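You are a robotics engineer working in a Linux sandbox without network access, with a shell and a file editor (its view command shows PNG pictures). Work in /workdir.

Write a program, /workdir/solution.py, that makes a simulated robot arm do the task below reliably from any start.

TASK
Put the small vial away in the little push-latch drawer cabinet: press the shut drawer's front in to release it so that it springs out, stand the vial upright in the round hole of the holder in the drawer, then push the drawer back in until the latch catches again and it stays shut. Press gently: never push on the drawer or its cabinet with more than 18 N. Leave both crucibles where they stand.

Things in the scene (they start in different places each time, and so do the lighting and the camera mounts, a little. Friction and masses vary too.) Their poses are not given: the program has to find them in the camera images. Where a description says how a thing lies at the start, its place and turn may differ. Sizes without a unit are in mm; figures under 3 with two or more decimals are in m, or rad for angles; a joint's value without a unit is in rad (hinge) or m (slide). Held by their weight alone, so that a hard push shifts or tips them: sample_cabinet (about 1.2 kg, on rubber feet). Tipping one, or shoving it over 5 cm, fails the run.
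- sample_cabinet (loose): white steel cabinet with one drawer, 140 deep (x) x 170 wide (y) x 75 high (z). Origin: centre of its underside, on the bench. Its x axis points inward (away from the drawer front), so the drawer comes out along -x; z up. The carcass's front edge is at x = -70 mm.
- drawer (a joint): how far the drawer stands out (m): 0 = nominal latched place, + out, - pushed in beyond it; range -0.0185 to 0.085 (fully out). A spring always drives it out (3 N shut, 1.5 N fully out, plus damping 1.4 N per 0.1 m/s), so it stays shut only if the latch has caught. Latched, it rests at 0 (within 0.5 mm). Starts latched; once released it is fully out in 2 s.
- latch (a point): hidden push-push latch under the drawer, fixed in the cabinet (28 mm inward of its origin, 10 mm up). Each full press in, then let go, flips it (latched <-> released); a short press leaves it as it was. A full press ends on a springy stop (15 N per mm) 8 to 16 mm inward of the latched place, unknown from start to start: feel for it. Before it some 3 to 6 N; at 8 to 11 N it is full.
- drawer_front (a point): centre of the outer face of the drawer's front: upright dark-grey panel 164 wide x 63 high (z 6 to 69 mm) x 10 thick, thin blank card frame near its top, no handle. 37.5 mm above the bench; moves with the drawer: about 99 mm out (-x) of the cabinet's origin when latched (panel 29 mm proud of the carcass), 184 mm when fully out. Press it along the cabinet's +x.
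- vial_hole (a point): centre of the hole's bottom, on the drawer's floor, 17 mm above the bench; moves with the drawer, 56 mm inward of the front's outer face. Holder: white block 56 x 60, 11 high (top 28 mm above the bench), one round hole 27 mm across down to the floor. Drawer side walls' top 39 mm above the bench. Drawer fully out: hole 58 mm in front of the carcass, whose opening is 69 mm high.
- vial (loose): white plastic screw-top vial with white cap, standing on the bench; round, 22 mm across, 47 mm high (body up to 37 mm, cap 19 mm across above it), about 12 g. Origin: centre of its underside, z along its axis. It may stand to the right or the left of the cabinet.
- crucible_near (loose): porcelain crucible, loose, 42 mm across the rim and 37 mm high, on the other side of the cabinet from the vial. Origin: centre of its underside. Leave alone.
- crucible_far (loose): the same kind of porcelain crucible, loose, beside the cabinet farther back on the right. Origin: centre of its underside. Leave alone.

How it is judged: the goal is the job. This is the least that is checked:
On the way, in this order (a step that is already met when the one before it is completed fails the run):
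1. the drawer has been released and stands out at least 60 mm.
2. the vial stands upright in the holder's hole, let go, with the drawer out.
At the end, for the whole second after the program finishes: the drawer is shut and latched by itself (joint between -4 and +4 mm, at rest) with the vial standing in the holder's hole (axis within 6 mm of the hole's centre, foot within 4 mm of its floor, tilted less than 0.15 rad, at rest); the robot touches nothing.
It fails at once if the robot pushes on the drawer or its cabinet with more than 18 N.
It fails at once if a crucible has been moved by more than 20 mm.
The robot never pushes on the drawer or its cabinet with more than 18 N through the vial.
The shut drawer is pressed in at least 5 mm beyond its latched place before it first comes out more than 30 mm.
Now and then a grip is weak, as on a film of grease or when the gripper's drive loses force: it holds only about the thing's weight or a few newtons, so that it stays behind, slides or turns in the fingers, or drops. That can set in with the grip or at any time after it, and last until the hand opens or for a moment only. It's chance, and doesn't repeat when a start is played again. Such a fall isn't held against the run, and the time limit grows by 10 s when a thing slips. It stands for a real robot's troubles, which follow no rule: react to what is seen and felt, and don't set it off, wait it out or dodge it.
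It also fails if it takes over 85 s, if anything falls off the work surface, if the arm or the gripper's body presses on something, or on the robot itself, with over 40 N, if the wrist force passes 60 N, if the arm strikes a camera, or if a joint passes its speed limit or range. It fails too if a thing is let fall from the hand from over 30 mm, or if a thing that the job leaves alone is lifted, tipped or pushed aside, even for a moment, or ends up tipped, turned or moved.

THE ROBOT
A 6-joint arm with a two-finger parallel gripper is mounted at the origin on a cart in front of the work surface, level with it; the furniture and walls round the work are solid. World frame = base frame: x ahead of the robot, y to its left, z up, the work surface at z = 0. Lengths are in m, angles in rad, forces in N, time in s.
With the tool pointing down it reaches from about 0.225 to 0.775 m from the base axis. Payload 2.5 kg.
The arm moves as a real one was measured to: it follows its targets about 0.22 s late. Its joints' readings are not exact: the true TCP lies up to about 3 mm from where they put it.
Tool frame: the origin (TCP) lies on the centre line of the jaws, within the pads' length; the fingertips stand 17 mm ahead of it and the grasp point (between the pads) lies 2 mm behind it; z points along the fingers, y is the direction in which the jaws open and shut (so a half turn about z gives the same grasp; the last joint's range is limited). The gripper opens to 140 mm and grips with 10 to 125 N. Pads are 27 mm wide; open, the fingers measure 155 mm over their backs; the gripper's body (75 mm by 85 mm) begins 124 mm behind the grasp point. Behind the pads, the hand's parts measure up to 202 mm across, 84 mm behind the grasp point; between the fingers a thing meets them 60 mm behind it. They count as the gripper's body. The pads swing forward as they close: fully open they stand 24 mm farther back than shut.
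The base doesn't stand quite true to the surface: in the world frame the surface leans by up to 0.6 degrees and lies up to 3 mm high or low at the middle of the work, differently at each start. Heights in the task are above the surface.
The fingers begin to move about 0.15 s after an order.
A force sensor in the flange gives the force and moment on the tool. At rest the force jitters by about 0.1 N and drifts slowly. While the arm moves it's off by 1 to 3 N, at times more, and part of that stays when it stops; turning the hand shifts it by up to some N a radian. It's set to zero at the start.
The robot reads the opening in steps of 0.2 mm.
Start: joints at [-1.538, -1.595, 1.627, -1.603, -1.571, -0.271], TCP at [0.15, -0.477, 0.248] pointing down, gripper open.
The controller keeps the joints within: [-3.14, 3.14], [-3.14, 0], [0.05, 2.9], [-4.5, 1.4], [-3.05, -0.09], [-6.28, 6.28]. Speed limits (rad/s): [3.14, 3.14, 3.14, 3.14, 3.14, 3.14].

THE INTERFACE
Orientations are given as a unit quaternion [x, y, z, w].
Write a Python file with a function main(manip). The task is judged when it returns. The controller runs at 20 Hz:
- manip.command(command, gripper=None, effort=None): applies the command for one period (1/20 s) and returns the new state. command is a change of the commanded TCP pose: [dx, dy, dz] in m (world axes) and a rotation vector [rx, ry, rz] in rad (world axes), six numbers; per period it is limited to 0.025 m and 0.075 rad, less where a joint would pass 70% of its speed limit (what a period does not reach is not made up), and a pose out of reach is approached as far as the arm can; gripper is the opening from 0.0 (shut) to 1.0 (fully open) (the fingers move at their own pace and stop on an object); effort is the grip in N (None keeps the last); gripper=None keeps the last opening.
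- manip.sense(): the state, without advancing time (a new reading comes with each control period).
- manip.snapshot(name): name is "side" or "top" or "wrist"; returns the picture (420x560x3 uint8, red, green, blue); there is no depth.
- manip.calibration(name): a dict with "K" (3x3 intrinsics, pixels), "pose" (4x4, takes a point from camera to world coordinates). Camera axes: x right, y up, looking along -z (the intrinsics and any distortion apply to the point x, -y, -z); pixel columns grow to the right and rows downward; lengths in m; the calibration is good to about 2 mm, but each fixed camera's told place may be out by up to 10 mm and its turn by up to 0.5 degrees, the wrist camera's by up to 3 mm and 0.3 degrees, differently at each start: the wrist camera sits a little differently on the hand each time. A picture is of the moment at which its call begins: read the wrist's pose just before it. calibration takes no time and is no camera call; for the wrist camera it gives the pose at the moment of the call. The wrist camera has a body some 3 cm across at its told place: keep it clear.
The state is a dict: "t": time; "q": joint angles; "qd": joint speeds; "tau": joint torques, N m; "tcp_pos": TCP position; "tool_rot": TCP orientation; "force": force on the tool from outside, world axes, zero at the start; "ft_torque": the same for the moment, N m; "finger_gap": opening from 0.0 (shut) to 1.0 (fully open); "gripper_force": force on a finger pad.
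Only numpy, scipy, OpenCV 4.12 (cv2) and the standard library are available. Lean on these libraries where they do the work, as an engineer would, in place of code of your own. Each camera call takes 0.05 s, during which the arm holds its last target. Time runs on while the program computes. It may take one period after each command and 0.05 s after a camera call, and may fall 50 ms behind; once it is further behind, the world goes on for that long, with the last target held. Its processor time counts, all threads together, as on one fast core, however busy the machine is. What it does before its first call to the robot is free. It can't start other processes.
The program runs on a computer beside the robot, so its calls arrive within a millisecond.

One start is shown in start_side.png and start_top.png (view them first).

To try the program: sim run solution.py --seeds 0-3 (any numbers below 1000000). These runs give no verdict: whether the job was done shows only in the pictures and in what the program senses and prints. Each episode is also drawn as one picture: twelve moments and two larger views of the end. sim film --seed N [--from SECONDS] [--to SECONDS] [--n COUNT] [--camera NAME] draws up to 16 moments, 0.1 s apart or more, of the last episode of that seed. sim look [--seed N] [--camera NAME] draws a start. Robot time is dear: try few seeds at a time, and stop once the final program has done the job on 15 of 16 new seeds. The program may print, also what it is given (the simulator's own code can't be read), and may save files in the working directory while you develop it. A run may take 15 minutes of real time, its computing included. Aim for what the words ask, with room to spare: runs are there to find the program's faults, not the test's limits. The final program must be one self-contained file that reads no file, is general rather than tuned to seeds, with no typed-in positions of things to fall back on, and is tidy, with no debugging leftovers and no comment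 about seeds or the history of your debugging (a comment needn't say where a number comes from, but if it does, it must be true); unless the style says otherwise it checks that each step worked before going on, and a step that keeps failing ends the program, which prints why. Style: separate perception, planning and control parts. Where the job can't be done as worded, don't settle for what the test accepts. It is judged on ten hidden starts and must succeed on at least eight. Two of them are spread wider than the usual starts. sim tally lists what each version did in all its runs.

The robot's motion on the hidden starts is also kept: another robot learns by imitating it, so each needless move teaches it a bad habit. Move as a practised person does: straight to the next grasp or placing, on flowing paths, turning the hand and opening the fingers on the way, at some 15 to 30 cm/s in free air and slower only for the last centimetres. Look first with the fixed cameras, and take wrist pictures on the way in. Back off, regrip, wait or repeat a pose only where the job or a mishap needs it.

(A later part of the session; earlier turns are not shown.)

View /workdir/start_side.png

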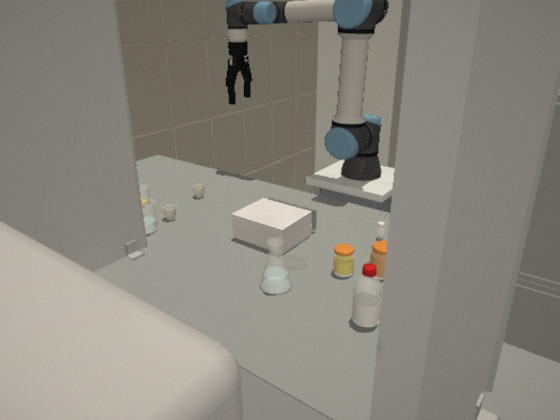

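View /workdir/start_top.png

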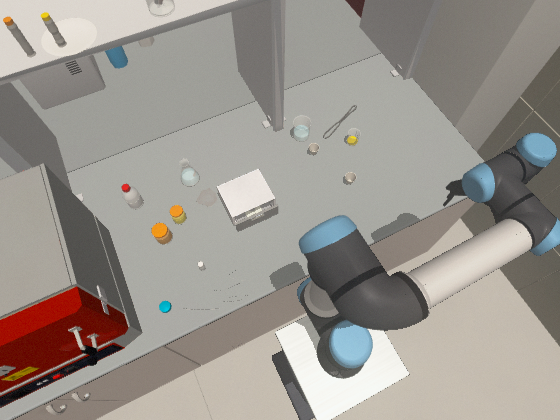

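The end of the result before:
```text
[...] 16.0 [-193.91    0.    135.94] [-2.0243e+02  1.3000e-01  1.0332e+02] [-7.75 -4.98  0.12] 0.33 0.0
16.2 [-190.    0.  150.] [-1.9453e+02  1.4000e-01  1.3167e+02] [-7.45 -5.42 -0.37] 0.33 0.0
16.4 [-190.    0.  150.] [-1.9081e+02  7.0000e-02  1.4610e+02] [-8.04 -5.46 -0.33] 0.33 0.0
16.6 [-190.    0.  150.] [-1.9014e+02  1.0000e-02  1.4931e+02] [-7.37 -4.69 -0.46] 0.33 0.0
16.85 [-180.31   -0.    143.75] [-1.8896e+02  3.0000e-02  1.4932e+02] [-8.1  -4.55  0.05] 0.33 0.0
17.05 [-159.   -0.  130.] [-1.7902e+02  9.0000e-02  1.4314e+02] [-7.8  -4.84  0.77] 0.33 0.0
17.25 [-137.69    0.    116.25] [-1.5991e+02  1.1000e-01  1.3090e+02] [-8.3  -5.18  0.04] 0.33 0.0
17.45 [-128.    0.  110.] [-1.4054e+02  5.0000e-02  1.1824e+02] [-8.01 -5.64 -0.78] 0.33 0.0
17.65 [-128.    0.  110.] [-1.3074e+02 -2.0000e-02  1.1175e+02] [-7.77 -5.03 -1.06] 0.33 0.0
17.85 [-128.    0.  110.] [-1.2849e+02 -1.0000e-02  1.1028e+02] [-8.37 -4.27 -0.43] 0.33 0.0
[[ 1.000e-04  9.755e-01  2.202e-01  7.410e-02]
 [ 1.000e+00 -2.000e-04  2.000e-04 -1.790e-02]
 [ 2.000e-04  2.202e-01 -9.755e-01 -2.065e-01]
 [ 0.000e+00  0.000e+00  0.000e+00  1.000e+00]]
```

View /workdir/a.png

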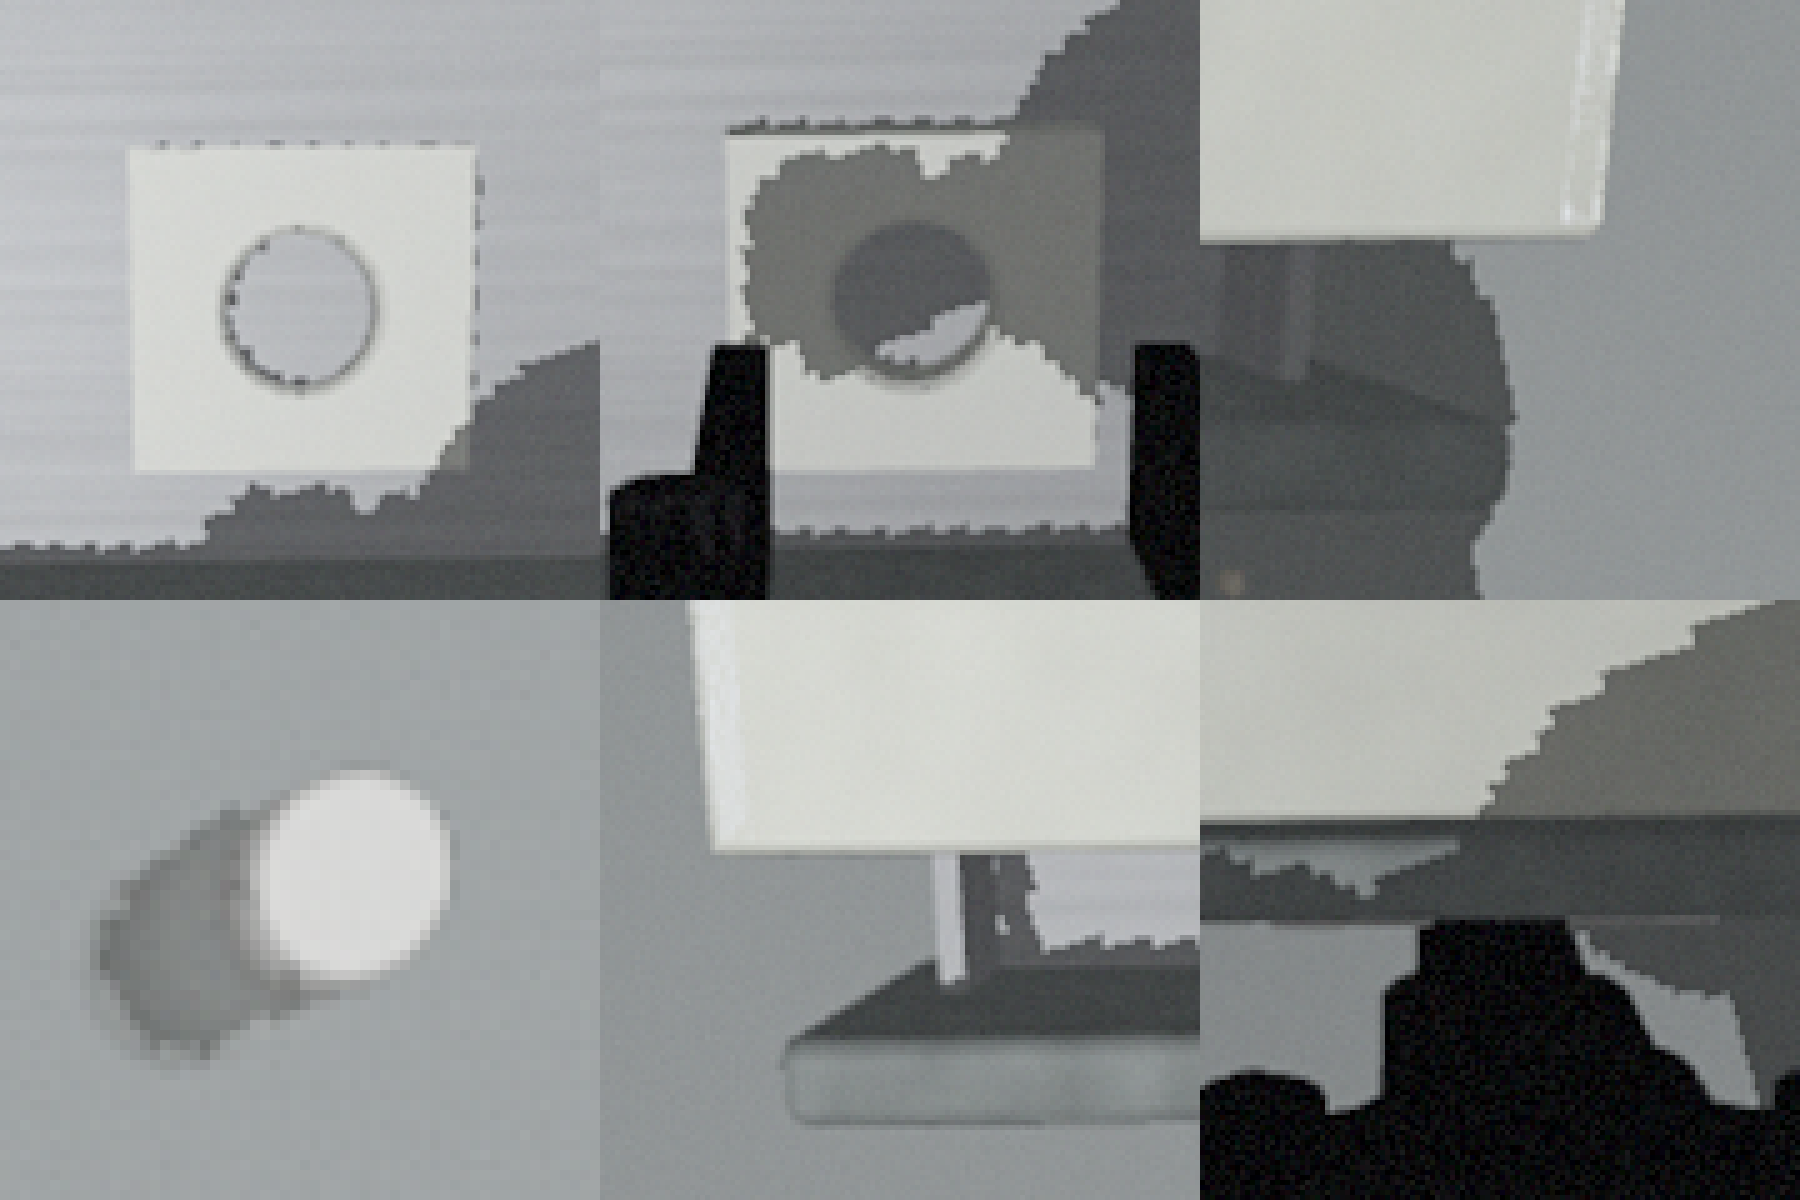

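```bash
cd /workdir; cat > part1.py <<'E'
"""Put the vial away in the push-latch drawer cabinet.

Four parts: perception (pictures to poses), planning (poses to routes),
control (routes and force-guarded moves to commands) and the job itself.
Lengths are in m, angles in rad, forces in N.
"""
from collections import deque, namedtuple

import cv2
import numpy as np
from scipy.optimize import least_squares
from scipy.spatial.transform import Rotation

cv2.setNumThreads(1)

# The cabinet, in its own frame.
LID_HALF_X, LID_HALF_Y, LID_Z = 0.070, 0.085, 0.075
FRONT_X = -0.099
DRAWER_TRAVEL = 0.085
HOLE_X, HOLE_RADIUS, FLOOR_Z = -0.043, 0.0135, 0.017
HOLDER_HALF_X, HOLDER_HALF_Y, HOLDER_Z = 0.028, 0.030, 0.028

# The vial.
VIAL_HEIGHT, BODY_HEIGHT = 0.047, 0.037
BODY_RADIUS, CAP_RADIUS = 0.011, 0.0095

# The robot.
PERIOD = 0.05
FULL_OPENING = 0.140
PAD_HALF_WIDTH = 0.0135
FINGERTIP = 0.017
REACH = (0.225, 0.775)

UP = np.array([0.0, 0.0, 1.0])


class Failure(Exception):
    """A step that could not be done; the message says why."""


def turn(yaw):
    c, s = np.cos(yaw), np.sin(yaw)
    return np.array([[c, -s, 0.0], [s, c, 0.0], [0.0, 0.0, 1.0]])


def unit(vectors):
    return vectors / np.linalg.norm(vectors, axis=-1, keepdims=True)


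def ring(count):
    """Unit vectors spread evenly round the z axis."""
    angles = np.arange(count) * 2 * np.pi / count
    return np.column_stack([np.cos(angles), np.sin(angles), np.zeros(count)])


class Cabinet(namedtuple("Cabinet", "x y z yaw out")):
    """The cabinet's pose, and how far its drawer stands out."""

    @property
    def inward(self):
        return turn(self.yaw)[:, 0]

    def point(self, local):
        return np.asarray(local) @ turn(self.yaw).T + self[:3]

    def local(self, point):
        return (np.asarray(point) - self[:3]) @ turn(self.yaw)

    @property
    def hole(self):
        return self.point([HOLE_X - self.out, 0.0, FLOOR_Z])


# ----------------------------------------------------------------------------
# Perception
# ----------------------------------------------------------------------------

FINGER_GREY = 26    # only the gripper is darker than this


class View:
    """One picture, with the camera's pose and the tool's at that moment."""

    def __init__(self, image, calibration, state):
        pose = np.asarray(calibration["pose"])
        self.eye = pose[:3, 3]
        self.matrix = np.asarray(calibration["K"]) @ (pose[:3, :3] * [1, -1, -1]).T
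        self.tcp = np.asarray(state["tcp_pos"])
        self.tool = Rotation.from_quat(state["tool_rot"]).as_matrix()
        self.image = image
        self.grey = cv2.cvtColor(image, cv2.COLOR_RGB2GRAY).astype(np.float32)
        self.log = np.log(self.grey + 10)
        dark = (cv2.blur(self.grey, (3, 3)) < FINGER_GREY).astype(np.uint8)
        self.open = 1 - cv2.dilate(dark, np.ones((5, 5), np.uint8))

    def project(self, points):
        h = (points - self.eye) @ self.matrix.T
        return h[..., :2] / np.maximum(h[..., 2:], 1e-3)

    def at_height(self, point, z):
        """The point at height z on the line of sight through a given point."""
        ray = point - self.eye
        return self.eye + ray * (z - self.eye[2]) / ray[2]

    @staticmethod
    def sample(layer, pixels):
        """Values of an image layer at an (m, n, 2) array of pixels; 0 outside."""
        return cv2.remap(layer, pixels.astype(np.float32), None, cv2.INTER_LINEAR)

    def shows(self, points):
        return self.sample(self.open, self.project(np.atleast_2d(points))[None])[0] > 0

    def plan(self, layer, grid):
        """An image layer resampled on a level grid; 0 outside the picture."""
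        corner = grid.point(0, 0)
        axes = [grid.point(0, 1) - corner, grid.point(1, 0) - corner, corner - self.eye]
        return cv2.warpPerspective(layer, self.matrix @ np.column_stack(axes), (grid.size,) * 2,
                                   flags=cv2.INTER_LINEAR | cv2.WARP_INVERSE_MAP)


class Grid(namedtuple("Grid", "centre yaw size step")):
    """A level square grid, with rows along its x axis and columns along y."""

    def point(self, row, column):
        middle = (self.size - 1) / 2
        return self.centre + turn(self.yaw) @ [row - middle, column - middle, 0] * self.step


def search_lid(view, centre, span, yaws, whole):
    """Best match of the cabinet's top near centre: (score from 0 to 1, Cabinet).

    Unless whole is set, the far edge may lie outside the picture.
    """
    step, clip = 0.005, 0.1
    a, b = round(LID_HALF_X / step), round(LID_HALF_Y / step)
    best = (0.0, None)
    for yaw in yaws:
        grid = Grid(np.array([*centre[:2], LID_Z]), yaw, round(span / step), step)
        plan = view.plan(view.log, grid)
        valid = cv2.erode(view.plan(view.open, grid), np.ones((3, 3), np.uint8))
        gx = np.clip(cv2.Sobel(plan, -1, 0, 1, scale=0.25 / clip), -1, 1) * valid
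        gy = np.clip(cv2.Sobel(plan, -1, 1, 0, scale=0.25 / clip), -1, 1) * valid
        across, along = cv2.blur(gx, (2 * b - 3, 1)), cv2.blur(gy, (1, 2 * a - 3))
        edges = [across[:-2 * a, b:-b], along[a:-a, :-2 * b], -along[a:-a, 2 * b:]]
        if whole:
            edges = np.abs(edges + [across[2 * a:, b:-b]])
        rough = cv2.blur(np.abs(gx) + np.abs(gy), (2 * b - 5, 2 * a - 5))[a:-a, b:-b]
        score = np.prod(np.maximum(edges, 0), axis=0) ** (1 / len(edges)) - rough
        i, j = np.unravel_index(score.argmax(), score.shape)
        if score[i, j] > best[0]:
            best = (float(score[i, j]), Cabinet(*grid.point(i + a, j + b)[:2], 0.0, yaw, 0.0))
    return best


def match_edges(view, points, tangents, reach):
    """Look across a model's outline, bright on its left, for edges in the picture.

    Returns the edge pixels, the outline's normals, and which points found an edge.
    """
    pixels = view.project(points)
    along = unit(view.project(points + 1e-4 * tangents) - pixels)
    normals = np.column_stack([-along[:, 1], along[:, 0]])
    steps = np.arange(-reach - 1.5, reach + 1.6, 0.5)
    lines = pixels[:, None] + normals[:, None] * steps[:, None]
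    grey = view.sample(view.grey, lines)
    drop = (grey[:, :-4] - grey[:, 4:]) * (view.sample(view.open, lines)[:, 2:-2] > 0)
    steps = steps[2:-2]
    contrast = drop / (grey[:, :-4] + 10)
    peaks = (drop[:, 1:-1] >= drop[:, :-2]) & (drop[:, 1:-1] > drop[:, 2:]) & (drop[:, 2:] * drop[:, :-2] > 0)
    merit = peaks * np.minimum(contrast[:, 1:-1], 0.15) * np.exp(-0.5 * (steps[1:-1] / reach) ** 2)
    rows, k = np.arange(len(points)), merit.argmax(axis=1) + 1
    before, top, after = drop[rows, k - 1], drop[rows, k], drop[rows, k + 1]
    shift = steps[k] + 0.25 * (after - before) / np.maximum(2 * top - before - after, 1e-6)
    return pixels + normals * shift[:, None], normals, merit.max(axis=1) > 0.03


def fit_outline(views, outline, start, spread, reaches):
    """Fit outline(parameters, view) -> (points, tangents) to the edges in some views.

    spread says how far each parameter may be from its start. Returns the
    parameters and, for each view, which points lie on an edge.
    """
    start, spread = np.asarray(start, float), np.asarray(spread, float)
    scaled = np.zeros(len(start))

    def misses(scaled):
        return [((view.project(outline(start + scaled * spread, view)[0]) - pixels) * normals).sum(axis=1)
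                for view, (pixels, normals, _) in zip(views, matches)]

    for reach in reaches:
        matches = [match_edges(view, *outline(start + scaled * spread, view), reach) for view in views]
        found = np.concatenate([match[2] for match in matches])
        tolerance = max(0.5, reach / 4)
        scaled = least_squares(
            lambda s: np.concatenate([np.concatenate(misses(s))[found] / tolerance, s]),
            scaled, loss="cauchy", max_nfev=6).x
    return start + scaled * spread, [m[2] & (np.abs(e) < 1.0) for m, e in zip(matches, misses(scaled))]


def rectangle(half_x, half_y, z, count):
    """Anticlockwise outline of a level rectangle: near, right, far and left sides."""
    corners = np.array([[-1, 1], [-1, -1], [1, -1], [1, 1], [-1, 1]]) * [half_x, half_y]
    corners = np.column_stack([corners, np.full(5, z)])
    sides = np.diff(corners, axis=0)
    points = corners[:4, None] + sides[:, None] * np.linspace(0.06, 0.94, count)[:, None]
    return points.reshape(-1, 3), np.repeat(unit(sides), count, axis=0)


SIDE_POINTS = 24
LID = rectangle(LID_HALF_X, LID_HALF_Y, LID_Z, SIDE_POINTS)
HOLDER = tuple(np.vstack(pair) for pair in zip(
    rectangle(HOLDER_HALF_X, HOLDER_HALF_Y, HOLDER_Z, SIDE_POINTS),
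    (ring(SIDE_POINTS) * HOLE_RADIUS + HOLDER_Z * UP, np.cross(ring(SIDE_POINTS), UP))))


def fit_cabinet(view, guess, reaches, drawer_open=False):
    """Refine the cabinet's pose from its top and, if open, the holder; None if not seen."""
    def outline(parameters, _):
        cabinet = Cabinet(*parameters)
        points, tangents = LID
        if drawer_open:
            points = np.vstack([points, HOLDER[0] + [HOLE_X - cabinet.out, 0, 0]])
            tangents = np.vstack([tangents, HOLDER[1]])
        return cabinet.point(points), tangents @ turn(cabinet.yaw).T

    parameters, (on_edge,) = fit_outline([view], outline, guess, [0.005, 0.005, 0.003, 0.03, 0.003], reaches)
    near, right, _, left, *holder = on_edge.reshape(-1, SIDE_POINTS).sum(axis=1)
    if min(near, right, left) < 4 or (drawer_open and sum(holder) < 20):
        return None
    return Cabinet(*parameters)


def drawer_opening(view, cabinet):
    """How far the drawer stands out, from where its holder is seen; None if it is not."""
    outs = np.arange(0.03, DRAWER_TRAVEL + 0.004, 0.001)
    shifts = np.outer(HOLE_X - outs, [1, 0, 0])[:, None]
    left = np.cross(UP, HOLDER[1]) * 0.0015
    inside, outside = (view.project(cabinet.point(HOLDER[0] + shifts + side)) for side in (left, -left))
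    contrast = np.clip((view.sample(view.log, inside) - view.sample(view.log, outside)) / 0.08, -1, 1)
    contrast *= view.sample(view.open, inside) * view.sample(view.open, outside)
    score = contrast.mean(axis=1)
    return float(outs[score.argmax()]) if score.max() > 0.35 else None


def search_caps(view, centre, span, step=0.002):
    """White discs the size of the vial's cap, level with centre: [(score, point)], best first."""
    grid = Grid(np.asarray(centre, float), 0.0, round(span / step), step)
    plan = view.plan(view.log, grid)
    core = cv2.blur(plan, (round(0.010 / step),) * 2)
    soft = cv2.blur(plan, (3, 3))
    radius = round(0.016 / step)
    padded = cv2.copyMakeBorder(soft, *[radius] * 4, cv2.BORDER_REPLICATE)
    around = np.zeros_like(plan)
    for i, j, _ in np.rint(ring(8) * radius + radius).astype(int):
        np.maximum(around, padded[i:i + grid.size, j:j + grid.size], out=around)
    lead = core - around
    peaks = np.argwhere((lead > 0.025) & (lead == cv2.dilate(lead, np.ones((9, 9), np.uint8))))
    peaks = sorted(peaks, key=lambda peak: -lead[tuple(peak)])[:25]
    caps = [(cap_likeness(view, grid.point(*peak)), grid.point(*peak)) for peak in peaks]
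    return sorted((cap for cap in caps if cap[0] > 0), key=lambda cap: -cap[0])


def cap_likeness(view, point):
    """Above 0 for an even, colourless disc that is brighter than the plain surface round it."""
    radii = np.array([0.002, 0.006, 0.014, 0.019, 0.025, 0.032, 0.040])
    pixels = view.project(point + radii[:, None, None] * ring(16))
    seen = view.sample(view.open, pixels) > 0
    if not seen[:3].all() or seen[5:].mean() < 0.5:
        return 0.0
    level = view.sample(view.log, pixels)
    colour = view.sample(view.image, pixels[:1]).mean(axis=(0, 1))
    if np.ptp(colour) > 0.2 * colour.max():
        return 0.0
    disc, ground = np.percentile(level[1], 25), np.median(level[5:][seen[5:]])
    plain = np.mean(np.abs(level[2:5] - ground) < 0.04)
    lead = min(disc - ground, disc - np.percentile(level[2], 85))
    return float(np.clip(lead / 0.15, 0, 1) * plain)


def fit_cap(views, guess, spread, reaches):
    """Centre of the cap's top on an upright vial, and the share of its rim seen in each view."""
    spokes = ring(40)
    tangents = np.cross(UP, spokes)
    centre, on_edge = fit_outline(views, lambda c, _: (c + CAP_RADIUS * spokes, tangents),
                                  guess, spread, reaches)
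    return centre, [points.mean() for points in on_edge]
E
cat > t1.py <<'E'
import pickle,glob,time
from part1 import *
np.set_printoptions(precision=4,suppress=True,linewidth=160)
L,I,c,yaw=pickle.load(open(glob.glob('d/e1*')[0],'rb'))
V=[View(*i[1:]) for i in I]
sc,cab=search_lid(V[1],(.6,0),.8,np.arange(-.7,.71,.05),True);print(sc,np.array(cab))
for i,v in zip(I[2:],V[2:]):
    t=time.time();s,c2=search_lid(v,cab,.3,cab.yaw+np.arange(-.15,.16,.05),False);t1=time.time()
    f=c2 and fit_cabinet(v,c2,(7,3,2));t2=time.time()
    caps=search_caps(v,[*v.eye[:2],.047],.7);t3=time.time()
    print(i[0],round(s,2),np.array(f),np.array([t1-t,t2-t1,t3-t2]),[(round(a,2),b) for a,b in caps])
    if caps: print('     ',fit_cap([v],caps[0][1],[.005,.005,.01],(3,2)))
    if f:
        o=drawer_opening(v,f);print('   out',o,o and np.array(fit_cabinet(v,f._replace(out=o),(3,2),True)))
for f in sorted(glob.glob('d/s*.pkl')):
    d=pickle.load(open(f,'rb'))
    for c in ('top','side'):
        t=time.time();print(c,[(round(a,2),b[:2]) for a,b in search_caps(View(*d[c],d['s']),[.5,0,.047],1.2,.003)][:4],round(time.time()-t,3))
out=[]
for s in range(8,56):
    im=cv2.imread('lk/top%d.png'%s);v=View(im[...,::-1].copy(),d['top'][1],d['s'])
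    sc,cb=search_lid(v,(.6,0),.8,np.arange(-.7,.71,.05),True)
    if cb:cv2.polylines(im,[v.project(cb.point(LID[0])).round().astype('i4')],True,(0,0,255))
    for k,(a,p) in enumerate([x for x in search_caps(v,[.5,0,.047],1.2,.003) if np.hypot(*x[1][:2])<.8]):
        u=v.project(p).round().astype(int);cv2.circle(im,tuple(u),9,(0,255,0) if k==0 else (255,0,255));cv2.putText(im,'%.2f'%a,tuple(u+10),0,.4,(0,0,0))
    im=im[100:340,110:430].copy();cv2.putText(im,'%d %.2f'%(s,sc),(5,15),0,.5,(0,255,255),2);out.append(im)
cv2.imwrite('a.png',np.vstack([np.hstack(out[i:i+6]) for i in range(0,48,6)]))
E
python3 t1.py
```

View /workdir/a.png

```text
0.9468191862106323 [ 0.664   0.0585  0.     -0.25    0.    ]
in 0.0 None [0.0016 0.     0.0057] [(0.77, array([ 0.4426, -0.2803,  0.047 ]))]
      (array([ 0.4579, -0.2629,  0.0221]), [np.float64(1.0)])
in 0.0 None [0.0017 0.     0.0053] [(0.9, array([ 0.444 , -0.2804,  0.047 ]))]
      (array([ 0.4555, -0.2671,  0.0223]), [np.float64(1.0)])
in 0.0 None [0.0016 0.     0.0049] [(0.81, array([ 0.4415, -0.282 ,  0.047 ]))]
      (array([ 0.4518, -0.2742,  0.0208]), [np.float64(1.0)])
in 0.0 None [0.0017 0.     0.005 ] [(0.9, array([ 0.4426, -0.2834,  0.047 ]))]
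      (array([ 0.4459, -0.2841,  0.0238]), [np.float64(1.0)])
in 0.0 None [0.0018 0.     0.0055] [(0.83, array([ 0.4438, -0.2861,  0.047 ]))]
      (array([ 0.4414, -0.2942,  0.0222]), [np.float64(1.0)])
in 0.57 [ 0.6628  0.0591  0.0056 -0.2787  0.    ] [0.0018 0.0069 0.0047] []
   out None None
in 0.68 [ 0.6641  0.0587  0.0035 -0.279   0.    ] [0.0018 0.0074 0.0051] []
   out None None
above 0.73 [ 0.6644  0.0585  0.0028 -0.28    0.    ] [0.0019 0.0067 0.0048] []
   out None None
down 0.7 [ 0.6644  0.0585  0.0032 -0.2791  0.    ] [0.0018 0.0077 0.0048] []
   out None None
down 0.65 [ 0.6521  0.0617  0.0029 -0.2783  0.    ] [0.0023 0.0084 0.0051] []
   out None None
down 0.61 None [0.002  0.008  0.0048] []
front 0.59 [ 0.6643  0.058   0.0037 -0.2826  0.    ] [0.0019 0.0081 0.0042] []
   out None None
pressed 0.54 [ 0.6638  0.0578  0.0035 -0.2786  0.    ] [0.0019 0.0073 0.0041] []
   out None None
open 0.37 [ 0.664   0.0589  0.0032 -0.2818  0.    ] [0.0022 0.0067 0.0045] []
   out 0.08500000000000005 [ 0.6639  0.059   0.004  -0.2818  0.0856]
open2 0.67 [ 0.6642  0.0581  0.0034 -0.2824  0.    ] [0.0018 0.0061 0.0048] []
   out 0.08600000000000005 [ 0.6642  0.0581  0.0036 -0.2814  0.086 ]
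top [(0.79, array([ 0.6005, -0.3945])), (0.15, array([0.4685, 0.2805])), (0.03, array([ 0.8915, -0.1695])), (0.02, array([ 0.7085, -0.2805]))] 0.014
side [(0.8, array([ 0.5885, -0.3885])), (0.27, array([0.0905, 0.0975])), (0.14, array([ 0.6365, -0.4995])), (0.12, array([0.8375, 0.2265]))] 0.015
top [(0.81, array([ 0.4445, -0.2865])), (0.21, array([0.4865, 0.3405])), (0.07, array([0.9005, 0.5895])), (0.02, array([ 0.8915, -0.1725]))] 0.01
side [(0.62, array([ 0.4445, -0.2805])), (0.05, array([ 0.9605, -0.1035])), (0.04, array([ 0.3455, -0.2625])), (0.03, array([-0.0145,  0.0015]))] 0.01
top [(0.77, array([0.5015, 0.4215])), (0.1, array([0.8795, 0.1875])), (0.06, array([ 0.8975, -0.1665])), (0.06, array([ 0.8165, -0.2865]))] 0.011
side [(0.12, array([ 0.9785, -0.0885])), (0.05, array([ 0.5915, -0.3375])), (0.02, array([0.0815, 0.0435])), (0.02, array([0.1715, 0.0855]))] 0.014
top [(0.79, array([0.4325, 0.4635])), (0.06, array([0.8135, 0.4275])), (0.01, array([ 0.7535, -0.2565])), (0.0, array([-0.0295, -0.0975]))] 0.011
side [(0.14, array([0.7025, 0.1245])), (0.13, array([ 0.6845, -0.2655])), (0.12, array([0.7235, 0.1365])), (0.11, array([ 0.4835, -0.2925]))] 0.01
top [(0.35, array([ 0.4145, -0.2505])), (0.0, array([0.4715, 0.3105])), (0.0, array([ 1.0385, -0.2955]))] 0.01
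side [(0.32, array([ 0.4355, -0.2475])), (0.15, array([0.8435, 0.2205])), (0.06, array([0.7235, 0.4245])), (0.05, array([0.1325, 0.0675]))] 0.015
top [(0.71, array([0.3935, 0.3375])), (0.03, array([ 0.7745, -0.2715])), (0.02, array([ 0.8975, -0.1605]))] 0.014
side [(0.2, array([0.3815, 0.3315])), (0.11, array([0.7325, 0.3915])), (0.09, array([0.8375, 0.2205])), (0.07, array([ 0.2915, -0.2685]))] 0.01
top [(0.77, array([0.5135, 0.3015])), (0.04, array([0.8195, 0.4275])), (0.02, array([ 0.7715, -0.2745])), (0.01, array([ 0.1115, -0.0195]))] 0.011
side [(0.83, array([0.5135, 0.3165])), (0.32, array([0.5525, 0.3315])), (0.13, array([0.7115, 0.1365])), (0.09, array([ 0.4805, -0.2655]))] 0.011
top [(0.6, array([ 0.5015, -0.3915])), (0.11, array([0.4625, 0.3735])), (0.05, array([0.8045, 0.4245])), (0.01, array([ 0.7475, -0.2715]))] 0.011
side [(0.4, array([ 0.5225, -0.4005])), (0.07, array([0.1145, 0.0765])), (0.06, array([0.0335, 0.0105])), (0.06, array([0.8465, 0.2205]))] 0.011
```

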